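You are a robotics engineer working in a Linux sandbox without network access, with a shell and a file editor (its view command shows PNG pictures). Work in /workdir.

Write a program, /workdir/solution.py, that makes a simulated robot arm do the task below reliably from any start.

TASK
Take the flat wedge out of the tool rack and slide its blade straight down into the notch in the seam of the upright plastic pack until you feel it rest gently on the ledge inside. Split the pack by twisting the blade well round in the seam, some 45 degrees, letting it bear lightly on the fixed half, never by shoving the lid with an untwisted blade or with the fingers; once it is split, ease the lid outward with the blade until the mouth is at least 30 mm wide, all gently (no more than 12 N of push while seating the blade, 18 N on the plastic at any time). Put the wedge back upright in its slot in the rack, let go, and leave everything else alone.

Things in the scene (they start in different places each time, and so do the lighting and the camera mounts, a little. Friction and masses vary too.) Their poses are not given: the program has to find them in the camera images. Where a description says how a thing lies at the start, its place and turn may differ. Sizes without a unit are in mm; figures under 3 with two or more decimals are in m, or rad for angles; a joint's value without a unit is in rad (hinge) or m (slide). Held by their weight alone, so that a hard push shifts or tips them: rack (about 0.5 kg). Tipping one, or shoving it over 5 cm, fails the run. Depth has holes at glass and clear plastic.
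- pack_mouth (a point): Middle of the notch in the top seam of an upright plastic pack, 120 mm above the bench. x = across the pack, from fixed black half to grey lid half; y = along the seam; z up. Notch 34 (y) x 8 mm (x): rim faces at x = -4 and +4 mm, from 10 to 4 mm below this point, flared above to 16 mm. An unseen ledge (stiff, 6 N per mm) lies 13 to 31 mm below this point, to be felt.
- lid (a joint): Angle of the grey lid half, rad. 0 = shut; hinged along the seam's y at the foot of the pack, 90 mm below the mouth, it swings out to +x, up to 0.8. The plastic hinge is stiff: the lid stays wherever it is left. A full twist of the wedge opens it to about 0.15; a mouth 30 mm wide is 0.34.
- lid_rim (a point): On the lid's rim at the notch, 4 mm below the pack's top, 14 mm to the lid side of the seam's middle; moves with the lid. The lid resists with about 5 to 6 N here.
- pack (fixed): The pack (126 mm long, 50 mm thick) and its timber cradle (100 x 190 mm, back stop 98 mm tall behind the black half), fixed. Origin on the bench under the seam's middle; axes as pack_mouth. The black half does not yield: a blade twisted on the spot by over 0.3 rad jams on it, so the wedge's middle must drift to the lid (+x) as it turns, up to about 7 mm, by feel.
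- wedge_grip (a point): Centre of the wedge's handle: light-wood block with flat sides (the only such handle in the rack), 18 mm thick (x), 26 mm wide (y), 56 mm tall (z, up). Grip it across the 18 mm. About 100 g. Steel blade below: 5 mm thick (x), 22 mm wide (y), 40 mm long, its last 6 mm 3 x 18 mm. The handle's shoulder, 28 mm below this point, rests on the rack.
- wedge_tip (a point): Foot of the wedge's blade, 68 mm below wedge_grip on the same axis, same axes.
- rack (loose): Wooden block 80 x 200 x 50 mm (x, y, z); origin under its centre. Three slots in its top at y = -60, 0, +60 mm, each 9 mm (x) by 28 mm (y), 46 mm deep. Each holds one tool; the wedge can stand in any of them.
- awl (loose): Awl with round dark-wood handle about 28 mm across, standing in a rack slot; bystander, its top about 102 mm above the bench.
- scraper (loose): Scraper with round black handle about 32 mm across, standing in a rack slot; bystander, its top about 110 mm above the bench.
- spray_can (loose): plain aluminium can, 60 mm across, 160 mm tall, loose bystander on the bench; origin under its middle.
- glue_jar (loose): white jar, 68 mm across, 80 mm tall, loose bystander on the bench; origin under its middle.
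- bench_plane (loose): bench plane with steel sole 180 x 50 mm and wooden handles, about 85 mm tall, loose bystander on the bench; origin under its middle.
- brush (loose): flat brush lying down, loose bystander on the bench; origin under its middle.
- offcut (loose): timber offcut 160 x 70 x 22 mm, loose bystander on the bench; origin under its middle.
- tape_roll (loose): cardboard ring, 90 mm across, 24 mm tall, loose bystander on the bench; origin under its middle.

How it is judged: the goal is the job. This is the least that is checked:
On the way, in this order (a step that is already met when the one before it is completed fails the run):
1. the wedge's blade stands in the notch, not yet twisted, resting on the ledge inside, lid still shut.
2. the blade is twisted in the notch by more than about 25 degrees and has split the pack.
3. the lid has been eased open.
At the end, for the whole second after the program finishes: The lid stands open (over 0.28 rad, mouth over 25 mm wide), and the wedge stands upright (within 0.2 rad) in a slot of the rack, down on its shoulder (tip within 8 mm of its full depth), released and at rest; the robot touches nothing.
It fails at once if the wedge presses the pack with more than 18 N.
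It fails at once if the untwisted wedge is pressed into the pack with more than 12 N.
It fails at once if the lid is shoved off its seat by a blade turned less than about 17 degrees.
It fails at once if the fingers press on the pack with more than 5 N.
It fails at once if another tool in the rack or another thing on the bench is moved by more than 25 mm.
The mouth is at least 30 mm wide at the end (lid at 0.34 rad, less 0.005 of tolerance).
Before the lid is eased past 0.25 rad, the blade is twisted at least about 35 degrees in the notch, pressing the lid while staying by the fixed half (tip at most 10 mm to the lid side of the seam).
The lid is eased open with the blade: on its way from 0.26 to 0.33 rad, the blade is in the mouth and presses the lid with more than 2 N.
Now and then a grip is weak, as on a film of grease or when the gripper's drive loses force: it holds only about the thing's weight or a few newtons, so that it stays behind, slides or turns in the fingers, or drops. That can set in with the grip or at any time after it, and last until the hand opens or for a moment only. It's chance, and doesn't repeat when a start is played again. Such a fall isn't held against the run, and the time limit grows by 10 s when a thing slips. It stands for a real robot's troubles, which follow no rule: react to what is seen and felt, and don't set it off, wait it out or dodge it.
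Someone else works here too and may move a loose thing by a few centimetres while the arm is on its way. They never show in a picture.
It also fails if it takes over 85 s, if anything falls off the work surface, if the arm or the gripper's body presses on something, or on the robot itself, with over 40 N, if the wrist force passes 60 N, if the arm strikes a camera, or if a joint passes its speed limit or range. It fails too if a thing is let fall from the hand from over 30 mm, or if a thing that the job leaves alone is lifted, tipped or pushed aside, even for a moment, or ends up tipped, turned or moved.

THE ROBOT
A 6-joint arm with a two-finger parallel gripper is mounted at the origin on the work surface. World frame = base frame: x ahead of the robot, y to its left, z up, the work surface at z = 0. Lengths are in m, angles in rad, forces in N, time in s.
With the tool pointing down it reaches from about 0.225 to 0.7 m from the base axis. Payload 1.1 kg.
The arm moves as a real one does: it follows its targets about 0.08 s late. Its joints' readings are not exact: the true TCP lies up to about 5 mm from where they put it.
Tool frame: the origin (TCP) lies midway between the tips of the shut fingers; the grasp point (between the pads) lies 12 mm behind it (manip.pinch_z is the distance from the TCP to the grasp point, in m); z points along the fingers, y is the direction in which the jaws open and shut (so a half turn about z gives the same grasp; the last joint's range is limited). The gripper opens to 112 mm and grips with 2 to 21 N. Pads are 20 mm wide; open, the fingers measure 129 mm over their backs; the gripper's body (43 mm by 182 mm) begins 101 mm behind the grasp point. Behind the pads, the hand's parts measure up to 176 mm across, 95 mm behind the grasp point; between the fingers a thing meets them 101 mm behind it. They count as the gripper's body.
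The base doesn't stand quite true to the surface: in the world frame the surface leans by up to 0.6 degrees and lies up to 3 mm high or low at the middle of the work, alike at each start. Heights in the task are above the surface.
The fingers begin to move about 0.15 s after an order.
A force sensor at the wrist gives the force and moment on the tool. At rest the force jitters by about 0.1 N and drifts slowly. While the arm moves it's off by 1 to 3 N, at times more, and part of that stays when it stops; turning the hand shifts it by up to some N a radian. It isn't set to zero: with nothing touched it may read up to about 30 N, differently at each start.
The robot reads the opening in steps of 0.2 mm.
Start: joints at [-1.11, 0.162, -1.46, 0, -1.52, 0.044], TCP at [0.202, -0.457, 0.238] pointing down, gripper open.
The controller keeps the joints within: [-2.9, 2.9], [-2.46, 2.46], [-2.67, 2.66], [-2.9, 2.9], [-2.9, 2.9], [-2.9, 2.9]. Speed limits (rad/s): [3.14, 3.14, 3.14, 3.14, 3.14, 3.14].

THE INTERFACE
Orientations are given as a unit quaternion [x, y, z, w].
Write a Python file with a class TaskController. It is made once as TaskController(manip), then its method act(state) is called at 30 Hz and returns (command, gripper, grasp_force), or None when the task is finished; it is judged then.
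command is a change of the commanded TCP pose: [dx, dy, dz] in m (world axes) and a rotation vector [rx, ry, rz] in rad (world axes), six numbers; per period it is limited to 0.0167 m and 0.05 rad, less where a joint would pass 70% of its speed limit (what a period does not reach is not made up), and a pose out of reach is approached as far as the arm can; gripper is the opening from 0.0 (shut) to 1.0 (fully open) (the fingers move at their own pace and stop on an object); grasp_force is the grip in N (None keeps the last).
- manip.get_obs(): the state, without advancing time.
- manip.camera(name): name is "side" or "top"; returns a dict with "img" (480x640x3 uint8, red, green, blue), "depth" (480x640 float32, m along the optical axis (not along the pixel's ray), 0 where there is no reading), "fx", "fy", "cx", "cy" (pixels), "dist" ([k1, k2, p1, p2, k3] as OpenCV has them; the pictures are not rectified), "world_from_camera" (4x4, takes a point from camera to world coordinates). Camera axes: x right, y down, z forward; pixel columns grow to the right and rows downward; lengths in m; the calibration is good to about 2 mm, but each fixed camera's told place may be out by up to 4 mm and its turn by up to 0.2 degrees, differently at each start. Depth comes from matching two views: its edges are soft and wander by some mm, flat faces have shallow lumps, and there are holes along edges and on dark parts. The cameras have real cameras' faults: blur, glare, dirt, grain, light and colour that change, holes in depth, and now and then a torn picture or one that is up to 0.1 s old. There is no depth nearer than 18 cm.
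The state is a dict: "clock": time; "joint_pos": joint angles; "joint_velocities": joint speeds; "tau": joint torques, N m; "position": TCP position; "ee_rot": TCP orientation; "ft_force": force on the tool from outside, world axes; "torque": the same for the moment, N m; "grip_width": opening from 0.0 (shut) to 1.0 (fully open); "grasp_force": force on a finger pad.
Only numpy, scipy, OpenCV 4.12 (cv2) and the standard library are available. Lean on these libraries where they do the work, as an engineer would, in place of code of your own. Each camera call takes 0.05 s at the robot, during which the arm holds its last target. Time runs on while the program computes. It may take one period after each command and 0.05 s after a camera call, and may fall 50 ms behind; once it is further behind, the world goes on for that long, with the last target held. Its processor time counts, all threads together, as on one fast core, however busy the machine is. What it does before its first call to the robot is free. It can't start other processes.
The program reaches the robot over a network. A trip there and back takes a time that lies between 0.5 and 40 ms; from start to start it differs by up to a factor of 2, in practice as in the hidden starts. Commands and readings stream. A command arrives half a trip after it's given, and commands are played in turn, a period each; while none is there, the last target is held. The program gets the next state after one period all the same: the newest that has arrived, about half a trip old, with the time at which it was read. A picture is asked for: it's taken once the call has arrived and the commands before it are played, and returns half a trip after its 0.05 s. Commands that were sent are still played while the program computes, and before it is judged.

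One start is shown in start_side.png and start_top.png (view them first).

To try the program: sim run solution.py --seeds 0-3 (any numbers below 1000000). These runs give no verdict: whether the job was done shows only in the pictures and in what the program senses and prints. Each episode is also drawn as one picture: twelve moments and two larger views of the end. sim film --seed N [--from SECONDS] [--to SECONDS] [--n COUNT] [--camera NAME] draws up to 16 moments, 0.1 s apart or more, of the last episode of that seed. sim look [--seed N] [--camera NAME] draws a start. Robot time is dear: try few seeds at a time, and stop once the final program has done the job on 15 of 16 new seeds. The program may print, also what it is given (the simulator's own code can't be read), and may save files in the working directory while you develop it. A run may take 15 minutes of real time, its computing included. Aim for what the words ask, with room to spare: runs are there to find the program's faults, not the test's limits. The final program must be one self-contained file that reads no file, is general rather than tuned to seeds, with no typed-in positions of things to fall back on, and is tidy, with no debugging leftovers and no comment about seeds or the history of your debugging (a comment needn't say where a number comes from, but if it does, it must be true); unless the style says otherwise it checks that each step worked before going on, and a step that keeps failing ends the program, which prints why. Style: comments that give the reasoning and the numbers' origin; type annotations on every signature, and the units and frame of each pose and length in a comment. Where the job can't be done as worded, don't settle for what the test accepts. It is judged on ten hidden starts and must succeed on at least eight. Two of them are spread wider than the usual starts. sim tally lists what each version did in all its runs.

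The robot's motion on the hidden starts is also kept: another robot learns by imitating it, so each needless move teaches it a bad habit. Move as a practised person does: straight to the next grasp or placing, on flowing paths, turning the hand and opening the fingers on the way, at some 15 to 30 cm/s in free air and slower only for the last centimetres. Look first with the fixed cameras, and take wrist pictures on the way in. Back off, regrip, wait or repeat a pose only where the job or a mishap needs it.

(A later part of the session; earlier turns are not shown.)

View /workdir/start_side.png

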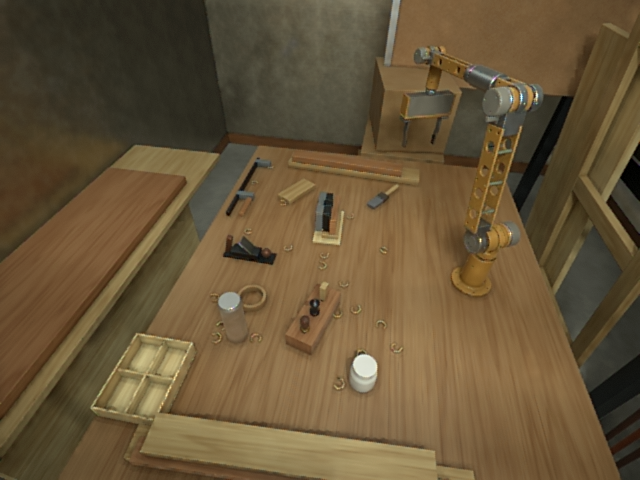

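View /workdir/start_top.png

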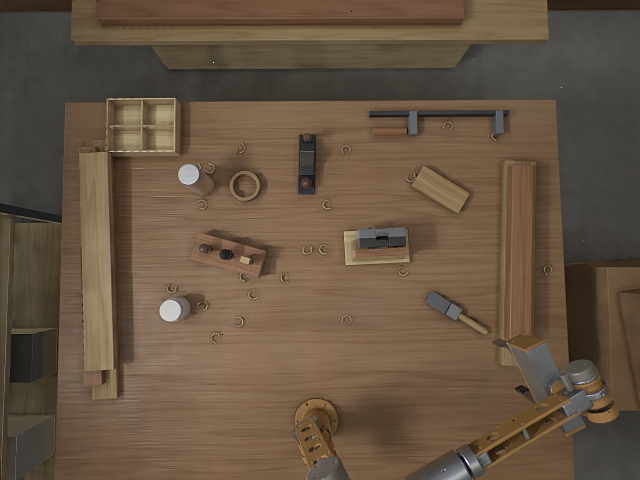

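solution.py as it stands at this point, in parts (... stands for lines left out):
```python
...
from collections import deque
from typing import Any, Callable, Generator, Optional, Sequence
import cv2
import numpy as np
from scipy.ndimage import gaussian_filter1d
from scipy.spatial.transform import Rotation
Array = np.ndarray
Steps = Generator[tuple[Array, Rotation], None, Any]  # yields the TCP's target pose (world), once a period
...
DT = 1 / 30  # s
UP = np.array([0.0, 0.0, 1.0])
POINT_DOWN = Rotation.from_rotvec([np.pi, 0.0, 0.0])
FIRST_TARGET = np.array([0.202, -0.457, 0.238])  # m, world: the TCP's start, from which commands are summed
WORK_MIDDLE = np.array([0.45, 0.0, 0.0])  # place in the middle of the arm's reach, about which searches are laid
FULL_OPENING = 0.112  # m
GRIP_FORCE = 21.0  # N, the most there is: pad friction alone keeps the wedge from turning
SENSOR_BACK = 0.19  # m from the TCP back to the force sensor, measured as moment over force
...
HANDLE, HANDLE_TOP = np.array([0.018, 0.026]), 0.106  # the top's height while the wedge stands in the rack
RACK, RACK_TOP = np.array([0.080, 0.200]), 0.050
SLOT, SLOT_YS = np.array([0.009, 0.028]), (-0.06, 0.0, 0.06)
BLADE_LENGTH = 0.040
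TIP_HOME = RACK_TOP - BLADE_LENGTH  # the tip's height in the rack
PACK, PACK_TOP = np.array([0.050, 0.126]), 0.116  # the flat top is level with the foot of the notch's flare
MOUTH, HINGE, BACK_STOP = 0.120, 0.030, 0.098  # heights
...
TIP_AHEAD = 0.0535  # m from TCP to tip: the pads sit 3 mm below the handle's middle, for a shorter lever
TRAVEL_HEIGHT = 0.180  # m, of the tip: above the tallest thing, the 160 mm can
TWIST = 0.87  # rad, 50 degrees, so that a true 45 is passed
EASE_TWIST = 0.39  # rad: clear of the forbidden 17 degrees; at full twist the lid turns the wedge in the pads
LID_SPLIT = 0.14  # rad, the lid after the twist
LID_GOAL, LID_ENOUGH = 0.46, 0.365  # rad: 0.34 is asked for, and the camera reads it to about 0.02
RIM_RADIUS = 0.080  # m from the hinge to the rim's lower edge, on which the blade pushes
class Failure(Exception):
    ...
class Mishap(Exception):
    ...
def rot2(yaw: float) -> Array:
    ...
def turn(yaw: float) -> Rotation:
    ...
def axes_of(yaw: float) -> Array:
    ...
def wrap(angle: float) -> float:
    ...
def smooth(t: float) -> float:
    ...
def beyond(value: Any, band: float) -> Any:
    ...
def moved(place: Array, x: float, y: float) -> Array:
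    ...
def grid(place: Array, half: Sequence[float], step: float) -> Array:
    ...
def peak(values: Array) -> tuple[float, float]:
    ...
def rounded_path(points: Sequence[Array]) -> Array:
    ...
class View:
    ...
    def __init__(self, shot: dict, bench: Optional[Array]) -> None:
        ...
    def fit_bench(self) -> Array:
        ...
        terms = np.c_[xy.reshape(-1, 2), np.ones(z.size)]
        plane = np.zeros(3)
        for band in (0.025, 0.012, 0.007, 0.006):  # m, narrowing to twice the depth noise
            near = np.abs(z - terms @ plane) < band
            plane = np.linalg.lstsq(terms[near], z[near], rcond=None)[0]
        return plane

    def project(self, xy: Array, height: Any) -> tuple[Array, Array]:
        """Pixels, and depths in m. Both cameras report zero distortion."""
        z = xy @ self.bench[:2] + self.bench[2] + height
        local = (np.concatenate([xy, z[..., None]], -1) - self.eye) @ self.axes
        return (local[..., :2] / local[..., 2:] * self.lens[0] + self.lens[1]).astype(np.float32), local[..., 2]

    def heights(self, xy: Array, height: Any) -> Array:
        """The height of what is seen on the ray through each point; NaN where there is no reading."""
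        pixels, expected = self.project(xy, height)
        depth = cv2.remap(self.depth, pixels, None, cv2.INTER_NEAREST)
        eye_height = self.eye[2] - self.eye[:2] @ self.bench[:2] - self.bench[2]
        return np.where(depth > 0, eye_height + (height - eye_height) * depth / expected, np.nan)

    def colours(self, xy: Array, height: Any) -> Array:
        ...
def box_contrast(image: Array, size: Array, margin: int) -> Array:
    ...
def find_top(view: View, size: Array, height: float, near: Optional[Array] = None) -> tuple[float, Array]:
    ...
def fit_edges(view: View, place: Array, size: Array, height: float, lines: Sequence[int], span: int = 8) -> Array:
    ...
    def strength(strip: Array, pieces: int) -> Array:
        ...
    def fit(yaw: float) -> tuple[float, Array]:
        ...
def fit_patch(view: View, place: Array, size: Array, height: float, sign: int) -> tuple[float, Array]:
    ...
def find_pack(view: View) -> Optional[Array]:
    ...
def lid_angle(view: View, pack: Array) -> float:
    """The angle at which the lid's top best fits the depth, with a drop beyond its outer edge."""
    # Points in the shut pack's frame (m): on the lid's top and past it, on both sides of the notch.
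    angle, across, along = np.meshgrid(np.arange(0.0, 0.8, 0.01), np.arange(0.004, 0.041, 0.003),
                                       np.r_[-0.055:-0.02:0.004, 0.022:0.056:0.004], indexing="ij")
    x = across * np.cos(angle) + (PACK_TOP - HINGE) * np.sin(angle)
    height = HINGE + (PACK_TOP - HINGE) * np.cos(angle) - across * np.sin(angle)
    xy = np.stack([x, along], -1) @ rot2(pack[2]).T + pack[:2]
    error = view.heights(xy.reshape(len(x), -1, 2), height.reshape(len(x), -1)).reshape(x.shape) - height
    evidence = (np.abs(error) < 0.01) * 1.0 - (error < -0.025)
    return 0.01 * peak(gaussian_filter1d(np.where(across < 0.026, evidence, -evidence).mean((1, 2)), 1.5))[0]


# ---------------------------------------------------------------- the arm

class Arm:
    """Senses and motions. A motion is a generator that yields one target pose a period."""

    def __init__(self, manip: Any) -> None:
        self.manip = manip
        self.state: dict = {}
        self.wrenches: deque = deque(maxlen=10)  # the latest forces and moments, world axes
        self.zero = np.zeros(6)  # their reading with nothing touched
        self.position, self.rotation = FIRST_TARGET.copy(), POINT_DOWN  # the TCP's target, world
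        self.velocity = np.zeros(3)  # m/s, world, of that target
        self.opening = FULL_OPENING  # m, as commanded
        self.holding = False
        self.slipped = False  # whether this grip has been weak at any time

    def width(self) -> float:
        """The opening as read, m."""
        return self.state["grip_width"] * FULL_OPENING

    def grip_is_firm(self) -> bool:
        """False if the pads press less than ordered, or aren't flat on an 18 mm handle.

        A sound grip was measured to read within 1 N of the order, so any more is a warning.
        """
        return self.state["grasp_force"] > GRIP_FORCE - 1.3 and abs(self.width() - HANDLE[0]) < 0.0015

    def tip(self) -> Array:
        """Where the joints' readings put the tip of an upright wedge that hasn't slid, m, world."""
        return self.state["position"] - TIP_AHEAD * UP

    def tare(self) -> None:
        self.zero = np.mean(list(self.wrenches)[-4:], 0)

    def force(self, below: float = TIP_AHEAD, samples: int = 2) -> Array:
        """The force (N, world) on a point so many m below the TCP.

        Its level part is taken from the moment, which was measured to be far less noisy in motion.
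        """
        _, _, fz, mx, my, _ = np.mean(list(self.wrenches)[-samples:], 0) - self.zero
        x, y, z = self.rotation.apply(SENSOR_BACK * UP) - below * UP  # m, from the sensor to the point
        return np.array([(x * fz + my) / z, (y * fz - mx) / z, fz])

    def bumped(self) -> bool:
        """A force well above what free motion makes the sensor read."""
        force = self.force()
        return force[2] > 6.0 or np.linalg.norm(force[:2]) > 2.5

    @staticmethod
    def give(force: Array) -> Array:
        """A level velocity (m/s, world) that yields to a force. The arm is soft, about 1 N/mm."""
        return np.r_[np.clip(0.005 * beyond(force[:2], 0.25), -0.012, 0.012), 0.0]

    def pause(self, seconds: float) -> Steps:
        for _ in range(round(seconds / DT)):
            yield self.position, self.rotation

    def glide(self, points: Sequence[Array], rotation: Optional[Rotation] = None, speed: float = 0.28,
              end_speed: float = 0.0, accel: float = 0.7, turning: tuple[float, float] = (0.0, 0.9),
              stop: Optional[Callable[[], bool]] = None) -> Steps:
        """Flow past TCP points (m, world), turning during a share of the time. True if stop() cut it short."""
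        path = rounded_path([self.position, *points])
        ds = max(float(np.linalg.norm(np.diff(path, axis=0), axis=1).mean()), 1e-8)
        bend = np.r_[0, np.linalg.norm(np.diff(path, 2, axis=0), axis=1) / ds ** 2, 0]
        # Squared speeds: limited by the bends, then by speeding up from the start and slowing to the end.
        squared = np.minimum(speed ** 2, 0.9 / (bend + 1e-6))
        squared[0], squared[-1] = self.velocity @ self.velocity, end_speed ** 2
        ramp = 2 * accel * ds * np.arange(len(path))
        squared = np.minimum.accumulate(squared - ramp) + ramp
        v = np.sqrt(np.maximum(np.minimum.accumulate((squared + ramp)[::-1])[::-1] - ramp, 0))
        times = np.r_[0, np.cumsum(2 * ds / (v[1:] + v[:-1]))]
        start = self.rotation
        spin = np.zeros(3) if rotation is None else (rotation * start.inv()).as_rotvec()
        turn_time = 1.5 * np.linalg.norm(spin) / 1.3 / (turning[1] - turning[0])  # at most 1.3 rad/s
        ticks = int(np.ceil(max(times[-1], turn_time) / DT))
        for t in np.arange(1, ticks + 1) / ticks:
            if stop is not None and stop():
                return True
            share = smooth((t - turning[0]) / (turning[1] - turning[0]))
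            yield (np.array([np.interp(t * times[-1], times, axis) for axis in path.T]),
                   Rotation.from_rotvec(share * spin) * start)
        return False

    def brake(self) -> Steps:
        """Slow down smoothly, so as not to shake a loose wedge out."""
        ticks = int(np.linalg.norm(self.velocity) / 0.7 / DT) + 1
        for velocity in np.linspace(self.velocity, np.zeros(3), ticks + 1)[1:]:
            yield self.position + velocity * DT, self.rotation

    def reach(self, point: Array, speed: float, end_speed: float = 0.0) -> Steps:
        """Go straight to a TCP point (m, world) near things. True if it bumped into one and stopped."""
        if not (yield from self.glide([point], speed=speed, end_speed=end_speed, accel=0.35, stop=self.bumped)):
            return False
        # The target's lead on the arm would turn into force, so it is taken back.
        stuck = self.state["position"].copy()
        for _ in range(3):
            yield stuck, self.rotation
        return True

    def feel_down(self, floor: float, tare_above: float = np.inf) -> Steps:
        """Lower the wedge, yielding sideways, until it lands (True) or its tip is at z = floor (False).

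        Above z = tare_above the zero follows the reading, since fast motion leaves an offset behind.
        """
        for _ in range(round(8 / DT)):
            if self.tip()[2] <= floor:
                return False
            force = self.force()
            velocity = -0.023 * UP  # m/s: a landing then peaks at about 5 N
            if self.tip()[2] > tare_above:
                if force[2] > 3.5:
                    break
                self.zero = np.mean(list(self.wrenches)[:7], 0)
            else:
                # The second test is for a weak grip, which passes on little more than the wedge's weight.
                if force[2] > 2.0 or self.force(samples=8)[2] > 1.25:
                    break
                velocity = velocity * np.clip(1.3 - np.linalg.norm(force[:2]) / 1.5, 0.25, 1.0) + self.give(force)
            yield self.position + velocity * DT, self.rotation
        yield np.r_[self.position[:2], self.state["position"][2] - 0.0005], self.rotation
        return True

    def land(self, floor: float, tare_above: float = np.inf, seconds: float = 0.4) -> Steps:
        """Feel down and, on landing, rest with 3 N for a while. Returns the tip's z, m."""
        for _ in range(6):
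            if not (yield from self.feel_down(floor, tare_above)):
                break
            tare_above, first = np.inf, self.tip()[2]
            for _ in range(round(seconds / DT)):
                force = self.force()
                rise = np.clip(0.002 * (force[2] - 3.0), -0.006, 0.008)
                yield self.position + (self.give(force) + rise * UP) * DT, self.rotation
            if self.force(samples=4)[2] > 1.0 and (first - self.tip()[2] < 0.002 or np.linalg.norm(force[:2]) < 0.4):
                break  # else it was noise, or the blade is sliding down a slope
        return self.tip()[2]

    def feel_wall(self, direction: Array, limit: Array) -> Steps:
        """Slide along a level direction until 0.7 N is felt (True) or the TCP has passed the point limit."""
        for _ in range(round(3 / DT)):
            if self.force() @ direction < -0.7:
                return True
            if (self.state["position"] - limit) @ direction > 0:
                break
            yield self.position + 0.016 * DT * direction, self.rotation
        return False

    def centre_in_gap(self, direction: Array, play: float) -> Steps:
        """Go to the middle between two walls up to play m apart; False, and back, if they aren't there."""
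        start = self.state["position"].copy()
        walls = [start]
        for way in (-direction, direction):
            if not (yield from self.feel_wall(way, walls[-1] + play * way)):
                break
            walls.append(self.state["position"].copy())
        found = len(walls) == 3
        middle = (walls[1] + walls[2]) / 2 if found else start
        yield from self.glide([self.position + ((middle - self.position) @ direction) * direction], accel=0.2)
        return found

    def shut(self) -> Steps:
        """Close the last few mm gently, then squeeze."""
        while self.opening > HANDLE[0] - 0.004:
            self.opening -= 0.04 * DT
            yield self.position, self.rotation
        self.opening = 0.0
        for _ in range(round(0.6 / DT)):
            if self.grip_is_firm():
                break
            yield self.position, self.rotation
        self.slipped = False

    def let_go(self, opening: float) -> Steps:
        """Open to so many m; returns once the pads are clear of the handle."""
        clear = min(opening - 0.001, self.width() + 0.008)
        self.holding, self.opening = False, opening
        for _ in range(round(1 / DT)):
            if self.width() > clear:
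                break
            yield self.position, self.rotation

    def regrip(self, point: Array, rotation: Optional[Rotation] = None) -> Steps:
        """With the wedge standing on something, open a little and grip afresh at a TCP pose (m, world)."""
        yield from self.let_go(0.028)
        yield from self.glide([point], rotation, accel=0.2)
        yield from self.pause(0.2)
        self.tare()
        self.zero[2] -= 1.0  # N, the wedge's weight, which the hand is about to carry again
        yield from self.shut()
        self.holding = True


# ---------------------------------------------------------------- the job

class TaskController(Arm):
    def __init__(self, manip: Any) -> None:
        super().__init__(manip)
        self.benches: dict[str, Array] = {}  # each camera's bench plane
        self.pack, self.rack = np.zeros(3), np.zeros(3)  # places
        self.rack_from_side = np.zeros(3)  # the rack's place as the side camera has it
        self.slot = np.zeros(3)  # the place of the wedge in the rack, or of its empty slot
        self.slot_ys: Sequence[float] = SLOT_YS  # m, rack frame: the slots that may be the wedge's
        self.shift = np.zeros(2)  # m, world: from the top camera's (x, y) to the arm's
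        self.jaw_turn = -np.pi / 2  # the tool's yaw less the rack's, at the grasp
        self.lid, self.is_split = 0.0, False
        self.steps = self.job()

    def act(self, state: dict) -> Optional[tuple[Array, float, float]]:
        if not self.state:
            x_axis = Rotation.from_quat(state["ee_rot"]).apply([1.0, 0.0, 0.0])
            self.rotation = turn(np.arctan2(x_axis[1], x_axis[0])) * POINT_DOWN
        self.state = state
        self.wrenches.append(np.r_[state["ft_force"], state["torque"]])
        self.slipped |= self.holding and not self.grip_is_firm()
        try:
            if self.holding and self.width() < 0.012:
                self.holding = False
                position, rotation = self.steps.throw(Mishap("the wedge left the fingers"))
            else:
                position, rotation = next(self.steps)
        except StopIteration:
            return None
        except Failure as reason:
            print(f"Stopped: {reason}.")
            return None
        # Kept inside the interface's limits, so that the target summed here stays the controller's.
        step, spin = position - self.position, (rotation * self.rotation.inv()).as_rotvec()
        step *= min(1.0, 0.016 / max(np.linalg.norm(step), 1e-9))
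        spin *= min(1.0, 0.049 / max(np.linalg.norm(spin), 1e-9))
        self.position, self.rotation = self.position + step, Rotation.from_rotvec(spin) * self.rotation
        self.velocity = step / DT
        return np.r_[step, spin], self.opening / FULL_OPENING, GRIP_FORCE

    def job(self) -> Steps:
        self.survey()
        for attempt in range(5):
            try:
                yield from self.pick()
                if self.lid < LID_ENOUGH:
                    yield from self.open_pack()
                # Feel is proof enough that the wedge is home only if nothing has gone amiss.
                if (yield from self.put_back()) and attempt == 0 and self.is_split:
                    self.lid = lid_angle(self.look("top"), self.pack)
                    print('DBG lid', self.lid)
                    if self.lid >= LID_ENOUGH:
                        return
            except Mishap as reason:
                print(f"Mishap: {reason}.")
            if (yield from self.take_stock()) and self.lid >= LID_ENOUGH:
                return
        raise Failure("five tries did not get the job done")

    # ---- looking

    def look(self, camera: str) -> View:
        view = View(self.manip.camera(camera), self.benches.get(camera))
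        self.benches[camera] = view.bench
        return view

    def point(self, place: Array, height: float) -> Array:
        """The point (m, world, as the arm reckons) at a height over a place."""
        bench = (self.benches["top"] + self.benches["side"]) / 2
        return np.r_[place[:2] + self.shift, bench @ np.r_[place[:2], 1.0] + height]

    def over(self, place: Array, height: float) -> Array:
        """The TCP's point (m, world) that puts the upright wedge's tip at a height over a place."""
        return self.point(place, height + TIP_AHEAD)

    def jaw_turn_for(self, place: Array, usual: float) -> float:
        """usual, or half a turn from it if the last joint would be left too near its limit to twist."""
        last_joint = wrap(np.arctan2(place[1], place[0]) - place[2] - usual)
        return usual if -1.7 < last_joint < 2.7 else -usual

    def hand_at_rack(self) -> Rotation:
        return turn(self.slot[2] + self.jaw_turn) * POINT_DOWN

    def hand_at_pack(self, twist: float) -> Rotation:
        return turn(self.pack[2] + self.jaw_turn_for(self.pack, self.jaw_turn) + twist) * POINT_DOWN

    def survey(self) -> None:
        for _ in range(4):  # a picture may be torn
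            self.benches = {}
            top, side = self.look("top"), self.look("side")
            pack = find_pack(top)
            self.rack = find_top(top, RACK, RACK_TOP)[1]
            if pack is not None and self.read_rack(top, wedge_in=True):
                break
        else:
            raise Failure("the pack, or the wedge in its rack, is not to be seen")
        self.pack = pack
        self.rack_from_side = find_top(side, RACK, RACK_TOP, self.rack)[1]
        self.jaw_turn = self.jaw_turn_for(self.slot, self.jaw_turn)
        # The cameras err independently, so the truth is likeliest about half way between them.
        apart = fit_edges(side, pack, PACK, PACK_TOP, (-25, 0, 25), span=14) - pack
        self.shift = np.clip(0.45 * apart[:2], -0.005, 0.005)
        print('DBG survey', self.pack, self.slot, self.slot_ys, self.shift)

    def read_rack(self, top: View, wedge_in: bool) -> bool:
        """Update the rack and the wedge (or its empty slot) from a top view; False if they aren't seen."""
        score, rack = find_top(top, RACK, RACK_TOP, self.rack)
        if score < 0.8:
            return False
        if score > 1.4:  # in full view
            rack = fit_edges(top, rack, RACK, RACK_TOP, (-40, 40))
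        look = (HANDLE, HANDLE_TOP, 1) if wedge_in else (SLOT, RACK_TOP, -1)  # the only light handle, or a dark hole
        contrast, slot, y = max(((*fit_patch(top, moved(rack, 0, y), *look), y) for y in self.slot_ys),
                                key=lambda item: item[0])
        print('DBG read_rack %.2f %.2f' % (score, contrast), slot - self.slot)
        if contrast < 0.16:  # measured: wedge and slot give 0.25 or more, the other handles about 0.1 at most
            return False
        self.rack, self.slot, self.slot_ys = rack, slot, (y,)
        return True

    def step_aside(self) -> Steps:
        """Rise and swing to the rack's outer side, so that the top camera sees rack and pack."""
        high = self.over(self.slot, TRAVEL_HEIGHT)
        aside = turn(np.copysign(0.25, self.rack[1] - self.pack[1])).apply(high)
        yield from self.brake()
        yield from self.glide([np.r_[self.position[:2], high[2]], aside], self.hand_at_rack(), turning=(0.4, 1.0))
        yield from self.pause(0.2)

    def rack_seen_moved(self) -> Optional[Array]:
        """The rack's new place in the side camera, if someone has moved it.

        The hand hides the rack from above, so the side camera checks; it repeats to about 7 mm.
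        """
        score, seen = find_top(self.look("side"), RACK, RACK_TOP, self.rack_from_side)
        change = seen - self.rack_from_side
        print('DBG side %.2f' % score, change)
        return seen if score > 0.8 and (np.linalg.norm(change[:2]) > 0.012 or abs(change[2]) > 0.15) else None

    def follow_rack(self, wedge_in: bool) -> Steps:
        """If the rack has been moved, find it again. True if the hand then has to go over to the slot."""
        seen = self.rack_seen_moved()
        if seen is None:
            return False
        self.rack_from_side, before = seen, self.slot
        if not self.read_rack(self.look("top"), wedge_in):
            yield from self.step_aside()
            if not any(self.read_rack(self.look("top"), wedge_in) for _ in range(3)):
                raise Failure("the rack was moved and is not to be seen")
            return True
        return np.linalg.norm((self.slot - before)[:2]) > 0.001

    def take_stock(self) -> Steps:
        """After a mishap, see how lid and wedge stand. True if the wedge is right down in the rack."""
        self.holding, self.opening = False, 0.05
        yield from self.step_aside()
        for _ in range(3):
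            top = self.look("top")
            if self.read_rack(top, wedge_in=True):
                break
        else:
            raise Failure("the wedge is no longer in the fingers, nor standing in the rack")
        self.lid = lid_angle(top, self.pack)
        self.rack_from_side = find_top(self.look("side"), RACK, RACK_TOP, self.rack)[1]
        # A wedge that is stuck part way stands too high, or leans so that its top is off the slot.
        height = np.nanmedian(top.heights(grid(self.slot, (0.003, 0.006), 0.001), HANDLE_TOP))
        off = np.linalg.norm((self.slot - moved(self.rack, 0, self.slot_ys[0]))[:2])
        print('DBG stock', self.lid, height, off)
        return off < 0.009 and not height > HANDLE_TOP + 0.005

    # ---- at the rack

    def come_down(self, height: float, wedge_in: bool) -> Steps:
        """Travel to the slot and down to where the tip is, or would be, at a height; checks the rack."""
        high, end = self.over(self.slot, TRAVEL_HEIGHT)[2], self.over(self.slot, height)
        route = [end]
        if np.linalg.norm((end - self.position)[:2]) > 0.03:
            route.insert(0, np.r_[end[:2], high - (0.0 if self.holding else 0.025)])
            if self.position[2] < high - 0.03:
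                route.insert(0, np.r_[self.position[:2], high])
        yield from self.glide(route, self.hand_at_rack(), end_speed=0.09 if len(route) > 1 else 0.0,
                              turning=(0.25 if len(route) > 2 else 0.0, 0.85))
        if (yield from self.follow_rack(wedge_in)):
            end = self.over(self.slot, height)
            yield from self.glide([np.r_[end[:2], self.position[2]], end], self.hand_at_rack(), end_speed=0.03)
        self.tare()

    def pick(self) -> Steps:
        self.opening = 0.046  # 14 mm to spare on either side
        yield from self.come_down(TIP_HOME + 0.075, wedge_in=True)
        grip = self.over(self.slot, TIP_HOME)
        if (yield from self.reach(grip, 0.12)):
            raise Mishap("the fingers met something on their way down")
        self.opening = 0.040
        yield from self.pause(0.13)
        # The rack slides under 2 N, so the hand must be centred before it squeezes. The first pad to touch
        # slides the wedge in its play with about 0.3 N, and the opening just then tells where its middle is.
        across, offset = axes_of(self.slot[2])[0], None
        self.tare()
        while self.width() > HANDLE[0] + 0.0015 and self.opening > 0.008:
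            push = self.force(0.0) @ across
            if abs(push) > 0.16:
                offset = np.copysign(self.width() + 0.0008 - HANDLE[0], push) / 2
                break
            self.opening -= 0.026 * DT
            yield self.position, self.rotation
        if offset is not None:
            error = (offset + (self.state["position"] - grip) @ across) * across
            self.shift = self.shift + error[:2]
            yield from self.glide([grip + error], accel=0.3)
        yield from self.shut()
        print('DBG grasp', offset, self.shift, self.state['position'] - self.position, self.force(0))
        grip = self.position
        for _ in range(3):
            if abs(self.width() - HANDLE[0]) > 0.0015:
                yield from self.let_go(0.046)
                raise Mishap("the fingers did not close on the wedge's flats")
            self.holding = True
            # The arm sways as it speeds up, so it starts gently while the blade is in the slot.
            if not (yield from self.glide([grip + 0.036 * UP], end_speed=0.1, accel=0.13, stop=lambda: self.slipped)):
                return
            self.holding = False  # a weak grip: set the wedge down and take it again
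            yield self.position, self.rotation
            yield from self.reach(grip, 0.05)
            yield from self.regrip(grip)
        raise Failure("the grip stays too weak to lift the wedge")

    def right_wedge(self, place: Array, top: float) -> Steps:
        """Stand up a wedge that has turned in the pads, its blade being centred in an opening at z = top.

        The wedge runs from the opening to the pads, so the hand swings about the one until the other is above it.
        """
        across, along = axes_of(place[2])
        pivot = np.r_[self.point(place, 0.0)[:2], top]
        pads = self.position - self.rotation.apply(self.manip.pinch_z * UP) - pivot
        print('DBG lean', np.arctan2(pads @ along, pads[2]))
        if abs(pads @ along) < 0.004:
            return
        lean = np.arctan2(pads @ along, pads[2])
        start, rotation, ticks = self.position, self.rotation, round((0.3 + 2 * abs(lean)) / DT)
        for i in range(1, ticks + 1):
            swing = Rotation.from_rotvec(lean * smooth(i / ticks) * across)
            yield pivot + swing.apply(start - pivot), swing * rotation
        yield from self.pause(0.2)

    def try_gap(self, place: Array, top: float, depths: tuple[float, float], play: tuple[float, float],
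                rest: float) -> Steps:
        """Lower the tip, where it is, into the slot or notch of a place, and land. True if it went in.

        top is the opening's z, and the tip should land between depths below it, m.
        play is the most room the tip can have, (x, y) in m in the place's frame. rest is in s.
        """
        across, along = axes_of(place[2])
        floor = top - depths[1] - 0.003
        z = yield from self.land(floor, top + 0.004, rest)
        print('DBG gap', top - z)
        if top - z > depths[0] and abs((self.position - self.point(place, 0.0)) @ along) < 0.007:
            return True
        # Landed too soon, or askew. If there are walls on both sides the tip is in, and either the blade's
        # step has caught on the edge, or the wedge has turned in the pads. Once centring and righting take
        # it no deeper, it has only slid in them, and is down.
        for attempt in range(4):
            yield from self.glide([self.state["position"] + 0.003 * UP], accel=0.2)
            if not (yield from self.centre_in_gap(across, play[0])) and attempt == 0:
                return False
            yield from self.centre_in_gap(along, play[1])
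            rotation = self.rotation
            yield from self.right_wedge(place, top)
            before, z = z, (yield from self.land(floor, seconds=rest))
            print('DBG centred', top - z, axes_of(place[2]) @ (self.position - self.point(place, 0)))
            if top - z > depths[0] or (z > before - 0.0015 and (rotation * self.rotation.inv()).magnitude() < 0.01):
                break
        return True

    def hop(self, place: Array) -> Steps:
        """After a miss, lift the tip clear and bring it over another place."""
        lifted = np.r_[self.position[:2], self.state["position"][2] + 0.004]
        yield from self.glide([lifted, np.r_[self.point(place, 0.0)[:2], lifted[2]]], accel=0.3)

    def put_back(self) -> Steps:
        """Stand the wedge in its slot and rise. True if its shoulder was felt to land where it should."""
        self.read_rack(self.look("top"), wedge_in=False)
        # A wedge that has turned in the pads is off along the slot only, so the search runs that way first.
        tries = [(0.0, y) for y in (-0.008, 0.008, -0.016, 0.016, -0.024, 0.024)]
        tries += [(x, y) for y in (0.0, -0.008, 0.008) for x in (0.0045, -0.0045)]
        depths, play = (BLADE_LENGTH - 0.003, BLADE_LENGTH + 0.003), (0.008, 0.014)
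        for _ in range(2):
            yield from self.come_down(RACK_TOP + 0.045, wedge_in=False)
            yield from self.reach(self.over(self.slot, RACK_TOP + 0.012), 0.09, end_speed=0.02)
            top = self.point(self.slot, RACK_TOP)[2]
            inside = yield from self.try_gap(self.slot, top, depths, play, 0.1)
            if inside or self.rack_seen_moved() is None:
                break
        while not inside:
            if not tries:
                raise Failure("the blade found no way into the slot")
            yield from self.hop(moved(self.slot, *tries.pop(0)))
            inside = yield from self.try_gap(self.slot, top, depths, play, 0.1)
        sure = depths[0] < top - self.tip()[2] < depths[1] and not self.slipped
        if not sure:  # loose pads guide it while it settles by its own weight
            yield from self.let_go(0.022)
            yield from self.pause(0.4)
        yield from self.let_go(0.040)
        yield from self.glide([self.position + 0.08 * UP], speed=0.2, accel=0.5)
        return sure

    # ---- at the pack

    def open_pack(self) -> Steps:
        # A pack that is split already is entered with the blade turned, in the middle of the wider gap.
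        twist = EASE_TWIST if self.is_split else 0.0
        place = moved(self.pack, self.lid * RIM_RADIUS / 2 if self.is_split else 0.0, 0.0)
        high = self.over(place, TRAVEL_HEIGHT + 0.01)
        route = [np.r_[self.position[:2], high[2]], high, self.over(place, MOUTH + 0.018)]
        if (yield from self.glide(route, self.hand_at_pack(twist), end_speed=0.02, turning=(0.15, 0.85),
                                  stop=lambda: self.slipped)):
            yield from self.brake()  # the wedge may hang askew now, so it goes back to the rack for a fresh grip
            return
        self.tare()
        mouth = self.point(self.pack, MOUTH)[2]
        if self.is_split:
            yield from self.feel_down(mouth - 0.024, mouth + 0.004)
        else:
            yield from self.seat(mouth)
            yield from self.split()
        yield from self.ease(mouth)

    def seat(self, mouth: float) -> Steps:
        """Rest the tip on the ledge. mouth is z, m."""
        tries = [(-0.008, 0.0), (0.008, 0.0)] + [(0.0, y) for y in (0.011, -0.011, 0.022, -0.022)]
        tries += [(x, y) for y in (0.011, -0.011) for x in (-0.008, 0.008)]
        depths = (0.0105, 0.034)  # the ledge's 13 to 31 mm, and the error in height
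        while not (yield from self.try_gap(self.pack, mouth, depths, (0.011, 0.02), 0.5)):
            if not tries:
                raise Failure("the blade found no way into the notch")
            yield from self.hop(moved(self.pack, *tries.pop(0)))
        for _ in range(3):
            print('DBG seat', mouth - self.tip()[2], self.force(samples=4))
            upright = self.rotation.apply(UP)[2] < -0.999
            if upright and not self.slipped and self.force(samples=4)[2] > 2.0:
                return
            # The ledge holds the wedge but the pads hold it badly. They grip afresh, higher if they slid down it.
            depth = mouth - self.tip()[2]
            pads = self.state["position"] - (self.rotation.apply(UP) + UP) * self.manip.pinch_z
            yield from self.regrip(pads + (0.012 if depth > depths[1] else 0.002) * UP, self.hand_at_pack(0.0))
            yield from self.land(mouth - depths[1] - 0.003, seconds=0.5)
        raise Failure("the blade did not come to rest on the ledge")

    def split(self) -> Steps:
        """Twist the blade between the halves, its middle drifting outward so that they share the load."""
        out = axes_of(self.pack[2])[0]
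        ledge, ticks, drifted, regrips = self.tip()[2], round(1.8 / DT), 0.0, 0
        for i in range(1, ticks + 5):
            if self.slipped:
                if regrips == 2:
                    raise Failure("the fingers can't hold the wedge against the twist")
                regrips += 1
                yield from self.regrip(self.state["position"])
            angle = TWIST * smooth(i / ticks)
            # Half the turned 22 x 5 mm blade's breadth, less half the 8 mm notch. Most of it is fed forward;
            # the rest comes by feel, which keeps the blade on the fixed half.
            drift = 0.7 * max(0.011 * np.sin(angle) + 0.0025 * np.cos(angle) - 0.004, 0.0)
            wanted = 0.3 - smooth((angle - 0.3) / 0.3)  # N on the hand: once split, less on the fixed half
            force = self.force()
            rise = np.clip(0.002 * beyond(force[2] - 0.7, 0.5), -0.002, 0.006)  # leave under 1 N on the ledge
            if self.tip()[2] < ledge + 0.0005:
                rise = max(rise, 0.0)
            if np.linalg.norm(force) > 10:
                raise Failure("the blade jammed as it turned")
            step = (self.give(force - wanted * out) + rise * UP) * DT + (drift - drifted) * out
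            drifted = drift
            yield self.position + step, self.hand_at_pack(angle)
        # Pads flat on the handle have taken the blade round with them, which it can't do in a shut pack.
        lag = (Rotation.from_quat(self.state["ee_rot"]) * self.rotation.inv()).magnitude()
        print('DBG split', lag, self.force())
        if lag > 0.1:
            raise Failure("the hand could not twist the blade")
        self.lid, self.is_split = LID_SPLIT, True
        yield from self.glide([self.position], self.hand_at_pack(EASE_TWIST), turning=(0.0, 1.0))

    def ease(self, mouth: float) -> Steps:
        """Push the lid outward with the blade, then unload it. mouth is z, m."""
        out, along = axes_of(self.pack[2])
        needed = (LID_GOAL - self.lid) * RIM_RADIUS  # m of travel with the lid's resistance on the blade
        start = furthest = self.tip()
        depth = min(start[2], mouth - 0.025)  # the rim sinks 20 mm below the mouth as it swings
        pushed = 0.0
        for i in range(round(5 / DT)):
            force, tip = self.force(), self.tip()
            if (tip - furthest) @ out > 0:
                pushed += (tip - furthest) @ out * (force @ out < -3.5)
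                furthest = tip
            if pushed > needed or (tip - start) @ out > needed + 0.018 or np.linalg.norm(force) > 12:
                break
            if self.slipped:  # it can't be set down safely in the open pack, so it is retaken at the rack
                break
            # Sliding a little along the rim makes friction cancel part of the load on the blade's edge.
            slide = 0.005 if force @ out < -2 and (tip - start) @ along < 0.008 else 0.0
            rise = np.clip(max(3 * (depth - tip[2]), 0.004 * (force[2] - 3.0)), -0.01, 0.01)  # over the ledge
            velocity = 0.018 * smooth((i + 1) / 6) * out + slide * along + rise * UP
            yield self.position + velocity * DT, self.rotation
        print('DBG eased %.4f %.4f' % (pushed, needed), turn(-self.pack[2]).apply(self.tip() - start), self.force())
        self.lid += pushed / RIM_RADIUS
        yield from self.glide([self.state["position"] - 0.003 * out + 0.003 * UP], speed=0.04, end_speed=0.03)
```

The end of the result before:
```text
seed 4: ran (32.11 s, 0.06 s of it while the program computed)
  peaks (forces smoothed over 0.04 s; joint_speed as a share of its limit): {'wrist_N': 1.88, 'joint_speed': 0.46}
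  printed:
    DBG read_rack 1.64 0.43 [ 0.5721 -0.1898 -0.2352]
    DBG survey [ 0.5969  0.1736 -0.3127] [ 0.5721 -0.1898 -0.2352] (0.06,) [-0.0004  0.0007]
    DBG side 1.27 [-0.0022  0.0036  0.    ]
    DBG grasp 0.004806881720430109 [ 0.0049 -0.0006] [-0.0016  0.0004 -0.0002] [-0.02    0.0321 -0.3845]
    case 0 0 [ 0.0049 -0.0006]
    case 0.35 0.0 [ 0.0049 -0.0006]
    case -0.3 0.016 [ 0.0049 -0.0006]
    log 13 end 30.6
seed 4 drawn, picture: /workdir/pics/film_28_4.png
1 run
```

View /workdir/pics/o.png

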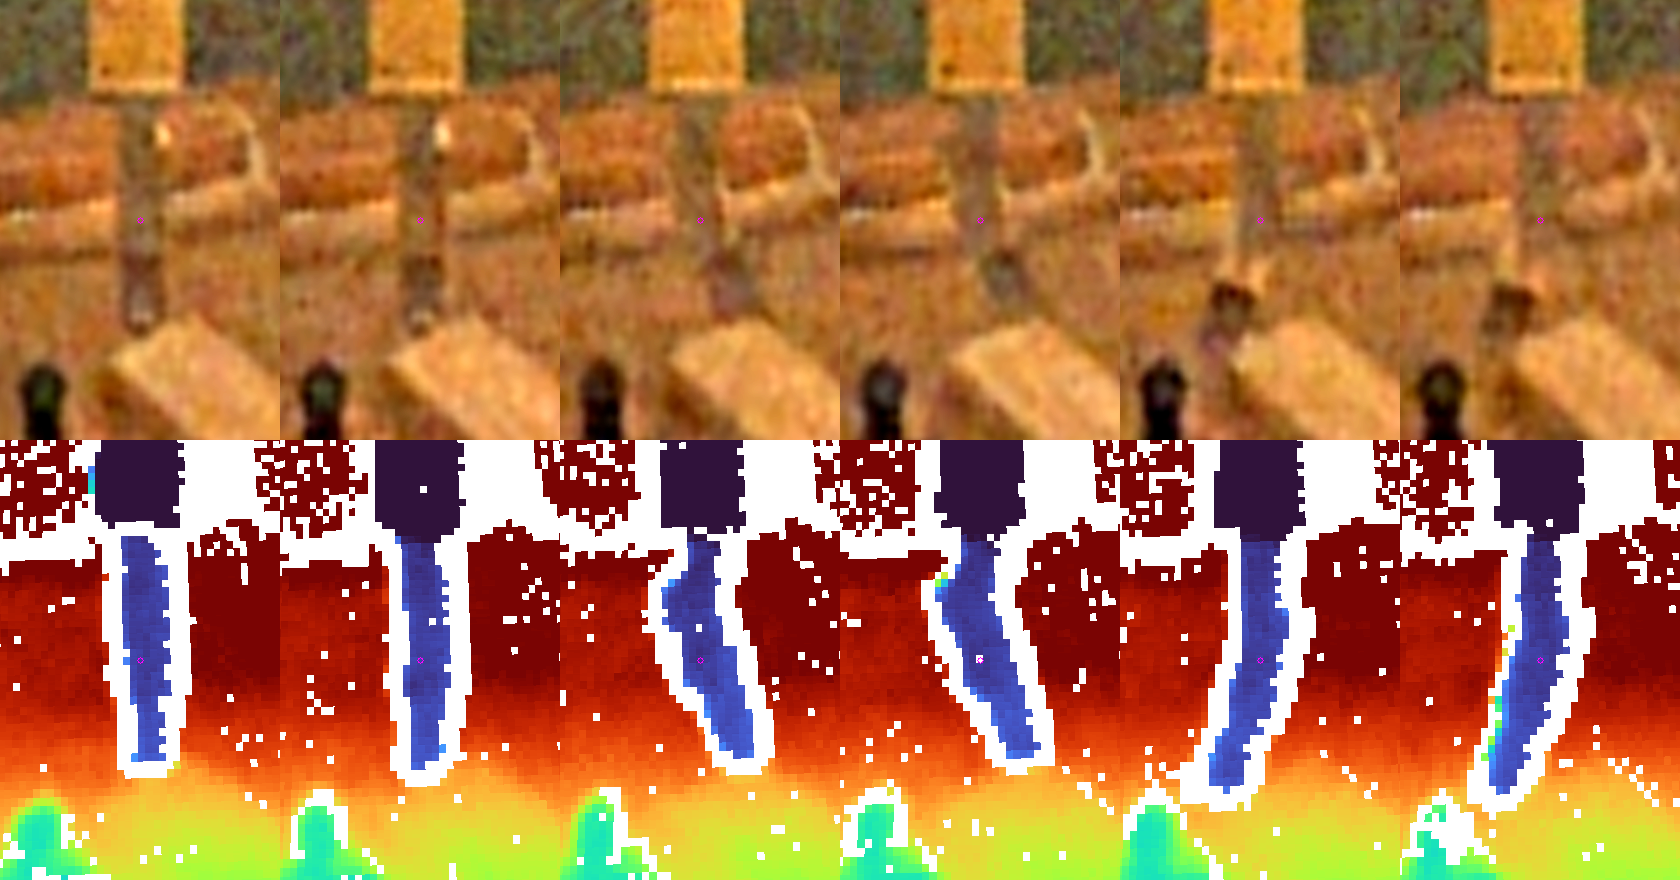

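```bash
cd /workdir; python3 - <<'E'
s=open('solution.py').read()
def rep(a,b,n=1):
    global s
    assert s.count(a)==n,(a,s.count(a))
    s=s.replace(a,b)
def span(a,b,new):
    global s
    i=s.index(a);j=s.index(b,i) if b else len(s)
    s=s[:i]+new+s[j:]
span("    def project(","    def heights(",'''    def pixels(self, points: Array) -> tuple[Array, Array]:
        """The pixels of points (m, world), and their depths in m. Both cameras report zero distortion."""
        local = (points - self.eye) @ self.axes
        return (local[..., :2] / local[..., 2:] * self.lens[0] + self.lens[1]).astype(np.float32), local[..., 2]

    def project(self, xy: Array, height: Any) -> tuple[Array, Array]:
        z = xy @ self.bench[:2] + self.bench[2] + height
        return self.pixels(np.concatenate([xy, z[..., None]], -1))

''')
rep('''# ---------------------------------------------------------------- the arm
''','''def wedge_in_hand(view: View, tcp: Array, hand: Rotation) -> Optional[tuple[float, Array]]:
    """Fit the held wedge's outline in depth, its broad face being toward the camera. tcp is in m, world.

    Returns its turn about the tool's y and its tip (m, tool frame), or None if it isn't made out.
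    """
    step, mid = 0.002, 55  # an image of the tool's z (rows) and x (columns), centred on the TCP
    z, x = (np.mgrid[:2 * mid + 1, :2 * mid + 1] - mid) * step
    pixels, expected = view.pixels(tcp + np.stack([x, 0 * x, z], -1) @ hand.as_matrix().T)
    solid = np.abs(cv2.remap(view.depth, pixels, None, cv2.INTER_NEAREST) - expected) < 0.03
    # The fingers show above the handle, and tell how far the camera is out sideways.
    fingers = solid & (z > -0.066) & (z < -0.048) & (np.abs(x) < 0.025)
    bias = float(x[fingers].mean()) if fingers.sum() > 30 else 0.0
    evidence = np.where(solid, 1.0, -1.0).astype(np.float32)
    evidence[solid & (np.abs(x - bias) < 0.012) & (z < 0.004)] = 0.0  # where they hide it
    # Handle and blade, 56 + 40 mm long and 26 and 22 mm wide, in a rim of 6 mm.
    outline = np.full((54, 19), -1.0, np.float32)
    outline[3:31, 3:16] = outline[31:51, 4:15] = 1.0
    found = []
    for tilt in np.arange(-1.1, 1.11, 0.03):
        back = cv2.getRotationMatrix2D((mid, mid), -np.degrees(tilt), 1)
        upright = cv2.warpAffine(evidence, back, evidence.shape)[mid - 35:mid + 53, mid - 21:mid + 22]
        _, score, _, (j, i) = cv2.minMaxLoc(cv2.matchTemplate(upright, outline, cv2.TM_CCORR))
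        tip = Rotation.from_rotvec([0.0, tilt, 0.0]).apply(np.array([j - 12, 0, i + 16.5]) * step)
        found.append((score / outline.size, float(tilt), tip - [bias, 0.0, 0.0]))
    score, tilt, tip = max(found, key=lambda item: item[0])
    print('DBG in hand %.2f %.2f' % (score, tilt), tip, bias)
    return (tilt, tip) if score > 0.4 else None


# ---------------------------------------------------------------- the arm
''')
rep("        self.slipped = False  # whether this grip has been weak at any time\n","""        self.slipped = False  # whether this grip has been weak at any time
        self.tilt, self.tip_in_hand = 0.0, TIP_AHEAD * UP  # the wedge's turn about the tool's y; m, tool frame
""")
span("    def tip(","    def tare",'''    def tip(self) -> Array:
        """Where the joints' readings put the wedge's tip, m, world."""
        return self.state["position"] + Rotation.from_quat(self.state["ee_rot"]).apply(self.tip_in_hand)

''')
span("    def force(","    def bumped",'''    def force(self, samples: int = 2) -> Array:
        """The force (N, world) on the wedge's tip, or on the pads if nothing is held.

        Its level part is taken from the moment, which was measured to be far less noisy in motion.
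        """
        _, _, fz, mx, my, _ = np.mean(list(self.wrenches)[-samples:], 0) - self.zero
        x, y, z = self.rotation.apply(SENSOR_BACK * UP + self.holding * self.tip_in_hand)  # m, from the sensor
        return np.array([(x * fz + my) / z, (y * fz - mx) / z, fz])

''')
rep("self.force(0.0) @ across","self.force() @ across");rep("self.force(0))","self.force())")
rep("        self.holding, self.opening = False, opening\n","        self.holding, self.opening = False, opening\n        self.tilt, self.tip_in_hand = 0.0, TIP_AHEAD * UP\n")
span("    def regrip(","        yield from self.pause(0.2)\n        self.tare()",'''    def regrip(self, point: Array) -> Steps:
        """With the wedge standing on something, open a little and grip afresh with the TCP at a point (m, world)."""
        yield from self.let_go(0.028)
        yield from self.glide([point], accel=0.2)
''')
rep("        self.lid, self.is_split = 0.0, False\n","        self.lid, self.is_split = 0.0, False\n        self.in_doubt = False  # whether the wedge may have shifted in the pads since it left the rack\n")
rep("        self.slipped |= self.holding and not self.grip_is_firm()\n","        if self.holding and not self.grip_is_firm():\n            self.slipped = self.in_doubt = True\n")
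rep("        return self.point(place, height + TIP_AHEAD)","        return self.point(place, height) - self.hand_at_rack().apply(self.tip_in_hand)")
rep("        return turn(self.slot[2] + self.jaw_turn) * POINT_DOWN","""        \"\"\"The hand leans to stand a turned wedge upright, but by 0.7 rad at most, to clear the other tools.\"\"\"
        lean = Rotation.from_rotvec([0.0, -np.clip(self.tilt, -0.7, 0.7), 0.0])
        return turn(self.slot[2] + self.jaw_turn) * POINT_DOWN * lean""")
rep('''        self.holding, self.opening = False, 0.05
''','''        yield from self.let_go(0.046)
''')
rep('''    def take_stock(''','''    def inspect(self, place: Array) -> Steps:
        """Show the held wedge to the side camera, high over a place, and note how it lies in the pads."""
        high = self.point(place, TRAVEL_HEIGHT + TIP_AHEAD + 0.025)
        sight = self.eyes["side"] - high
        # Of the two yaws that point the jaws at the camera, the one nearer the middle of the last joint's range.
        radial = np.arctan2(high[1], high[0])
        yaw = radial + wrap(2 * (np.arctan2(sight[1], sight[0]) + np.pi / 2 - radial)) / 2
        yield from self.glide([np.r_[self.position[:2], high[2]], high], turn(yaw) * POINT_DOWN, turning=(0.25, 1.0))
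        yield from self.pause(0.3)
        for _ in range(3):
            seen = wedge_in_hand(self.look("side"), self.state["position"], self.rotation)
            if seen is not None:
                self.tilt, self.tip_in_hand = seen
                return

    def take_stock(''')
rep("        self.benches[camera] = view.bench\n","        self.benches[camera], self.eyes[camera] = view.bench, view.eye\n")
rep("        self.benches: dict[str, Array] = {}  # each camera's bench plane\n","        self.benches: dict[str, Array] = {}  # each camera's bench plane\n        self.eyes: dict[str, Array] = {}  # each camera's position, m, world\n")
rep('''        if np.linalg.norm((end - self.position)[:2]) > 0.03:
''','''        if np.linalg.norm((end - self.position)[:2]) > 0.03 or self.position[2] > high - 0.03:
''')
rep("            self.holding = True\n            # The arm sways","            self.holding, self.in_doubt = True, False\n            # The arm sways")
span("    def right_wedge(","    # ---- at the pack",'''    def try_gap(self, place: Array, top: float, depths: tuple[float, float], play: tuple[float, float],
                rest: float) -> Steps:
        """Lower the tip, where it is, into the slot or notch of a place. True if it lands deep enough.

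        top is the opening's z, and the tip should land between depths below it, m.
        play is the most room the tip can have, (x, y) in m in the place's frame. rest is in s.
        """
        across, along = axes_of(place[2])
        floor = top - depths[1] - 0.003
        z = yield from self.land(floor, top + 0.004, rest)
        print('DBG gap', top - z)
        # Too soon, but with walls on both sides: the tip is in and the blade's step has caught on the edge.
        for _ in range(2):
            if top - z > depths[0]:
                break
            yield from self.glide([self.state["position"] + 0.003 * UP], accel=0.2)
            if not (yield from self.centre_in_gap(across, play[0])):
                break
            yield from self.centre_in_gap(along, play[1])
            before, z = z, (yield from self.land(floor, seconds=rest))
            print('DBG centred', top - z, axes_of(place[2]) @ (self.tip() - self.point(place, 0)))
            if z > before - 0.0015:
                break
        return top - z > depths[0]

    def search(self, place: Array, top: float, depths: tuple[float, float], play: tuple[float, float],
               rest: float, tries: Sequence[tuple[float, float]]) -> Steps:
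        """After a miss, try_gap at offsets (x, y in m, the place's frame) until one lets the blade in."""
        for offset in tries:
            lifted = np.r_[self.position[:2], max(self.state["position"][2], self.over(place, 0.0)[2]
                                                  - self.point(place, 0.0)[2] + top - 0.002) + 0.004]
            yield from self.glide([lifted, np.r_[self.over(moved(place, *offset), 0.0)[:2], lifted[2]]], accel=0.3)
            if (yield from self.try_gap(place, top, depths, play, rest)):
                return
        raise Failure("the blade found no way in")

    def put_back(self) -> Steps:
        """Stand the wedge in its slot and rise. True if its shoulder was felt to land just where it should."""
        self.read_rack(self.look("top"), wedge_in=False)
        inspected, play = False, (0.008, 0.014)
        for _ in range(3):
            if self.in_doubt and not inspected:
                yield from self.inspect(self.slot)
                inspected = True
            slack = 0.012 if inspected else 0.003  # m: the camera tells the tip's height less well than the grasp
            depths = (BLADE_LENGTH - slack, BLADE_LENGTH + slack)
            yield from self.come_down(RACK_TOP + 0.045, wedge_in=False)
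            yield from self.reach(self.over(self.slot, RACK_TOP + 0.009 + slack), 0.09, end_speed=0.02)
            top = self.point(self.slot, RACK_TOP)[2]
            inside = yield from self.try_gap(self.slot, top, depths, play, 0.1)
            if inside:
                break
            if self.rack_seen_moved() is None:
                if inspected:
                    break
                self.in_doubt = True
        if not inside:  # it is least sure along the slot, so the search runs that way first
            tries = [(0.0, y) for y in (-0.008, 0.008, -0.016, 0.016)]
            tries += [(x, y) for y in (0.0, -0.008, 0.008) for x in (0.0045, -0.0045)]
            yield from self.search(self.slot, top, depths, play, 0.1, tries)
        sure = not self.in_doubt and top - self.tip()[2] < depths[1]
        if not sure:  # loose pads guide it while it settles by its own weight
            yield from self.let_go(0.022)
            yield from self.pause(0.4)
        yield from self.let_go(0.040)
        yield from self.glide([self.position + 0.08 * UP], speed=0.2, accel=0.5)
        return sure

''')
span("        if (yield from self.glide(route, self.hand_at_pack(twist)","    def split(",'''        if (yield from self.glide(route, self.hand_at_pack(twist), end_speed=0.02, turning=(0.15, 0.85),
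                                  stop=lambda: self.slipped)):
            yield from self.brake()
            return
        self.tare()
        mouth = self.point(self.pack, MOUTH)[2]
        if self.is_split:
            yield from self.feel_down(mouth - 0.024, mouth + 0.004)
        elif (yield from self.seat(mouth)):
            yield from self.split()
        else:
            return
        yield from self.ease(mouth)

    def seat(self, mouth: float) -> Steps:
        """Rest the tip on the ledge; False if the wedge turns out to sit askew in the pads. mouth is z, m."""
        depths, play = (0.0105, 0.034), (0.011, 0.02)  # the ledge's 13 to 31 mm, and the error in height
        inside = yield from self.try_gap(self.pack, mouth, depths, play, 0.5)
        if not inside or abs(self.force() @ axes_of(self.pack[2])[1]) > 1.2:
            yield from self.inspect(self.pack)
            if abs(self.tilt) > 0.13 or abs(self.tip_in_hand[2] - TIP_AHEAD) > 0.009 or self.slipped:
                self.in_doubt = True
                return False
            self.tilt, self.tip_in_hand = 0.0, TIP_AHEAD * UP  # the grip is as it was, so the aim was off
            yield from self.glide([self.over(self.pack, MOUTH + 0.012)], self.hand_at_pack(0.0))
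            self.tare()
            tries = [(-0.008, 0.0), (0.008, 0.0)] + [(x, y) for x in (0.0, -0.008, 0.008) for y in (0.011, -0.011)]
            yield from self.search(self.pack, mouth, depths, play, 0.5, tries)
        for _ in range(3):
            print('DBG seat', mouth - self.tip()[2], self.force(samples=4))
            if not self.slipped and self.force(samples=4)[2] > 2.0:
                return True
            # The ledge holds the wedge but the pads slide on it. They grip afresh, higher if they slid far.
            self.in_doubt = True
            yield from self.regrip(self.state["position"] + (0.012 if mouth - self.tip()[2] > depths[1] else 0.002) * UP)
            yield from self.land(mouth - depths[1] - 0.003, seconds=0.5)
        raise Failure("the blade did not come to rest on the ledge")

''')
rep('''    def open_pack(self) -> Steps:
''','''    def open_pack(self) -> Steps:
        """Seat, split and ease. Leaves off if the wedge slips, for it is best gripped afresh in the rack."""
''')
rep("        self.lid += pushed / RIM_RADIUS\n","        self.lid += pushed / RIM_RADIUS\n        self.in_doubt |= bool(pushed < needed)\n")
open('solution.py','w').write(s)
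E
python3 - <<'E'
import sys,pickle,time;sys.path.insert(0,'/workdir')
import numpy as np,solution as S
np.set_printoptions(suppress=True,precision=4)
L,P=pickle.load(open('/workdir/data/r13.pkl','rb'))
for n,st,c in P[3:-2]:
    if n=='side':
        t=time.process_time();S.wedge_in_hand(S.View(c,np.zeros(3)),st['position'],S.Rotation.from_quat(st['ee_rot']));print(time.process_time()-t)
for tilt,dz in[(0,0),(.35,0),(-.3,.016)]:
    T=S.Rotation.from_rotvec([tilt,0,0]);R=T*S.turn(-np.pi/2)*S.POINT_DOWN
    print(R.inv().apply(-(.065+dz)*S.UP+T.apply(.0115*S.UP)))
E
```

```text
DBG in hand 0.46 0.01 [0.0052 0.     0.053 ] -0.0007142857142857144
0.057829943999999855
DBG in hand 0.52 0.01 [0.0062 0.     0.057 ] -0.003588235294117647
0.056552979999999975
DBG in hand 0.57 0.34 [0.0228 0.     0.0524] 0.0
0.05493146299999996
DBG in hand 0.56 0.37 [0.0268 0.     0.0517] -0.0024516129032258064
0.0558211529999999
DBG in hand 0.54 -0.26 [-0.017   0.      0.0667] -0.000736842105263158
0.061546710000000004
DBG in hand 0.56 -0.23 [-0.0181  0.      0.0687] 0.0
0.06056080900000005
[ 0.     -0.      0.0535]
[ 0.0223 -0.      0.0496]
[-0.0239 -0.      0.0659]
```

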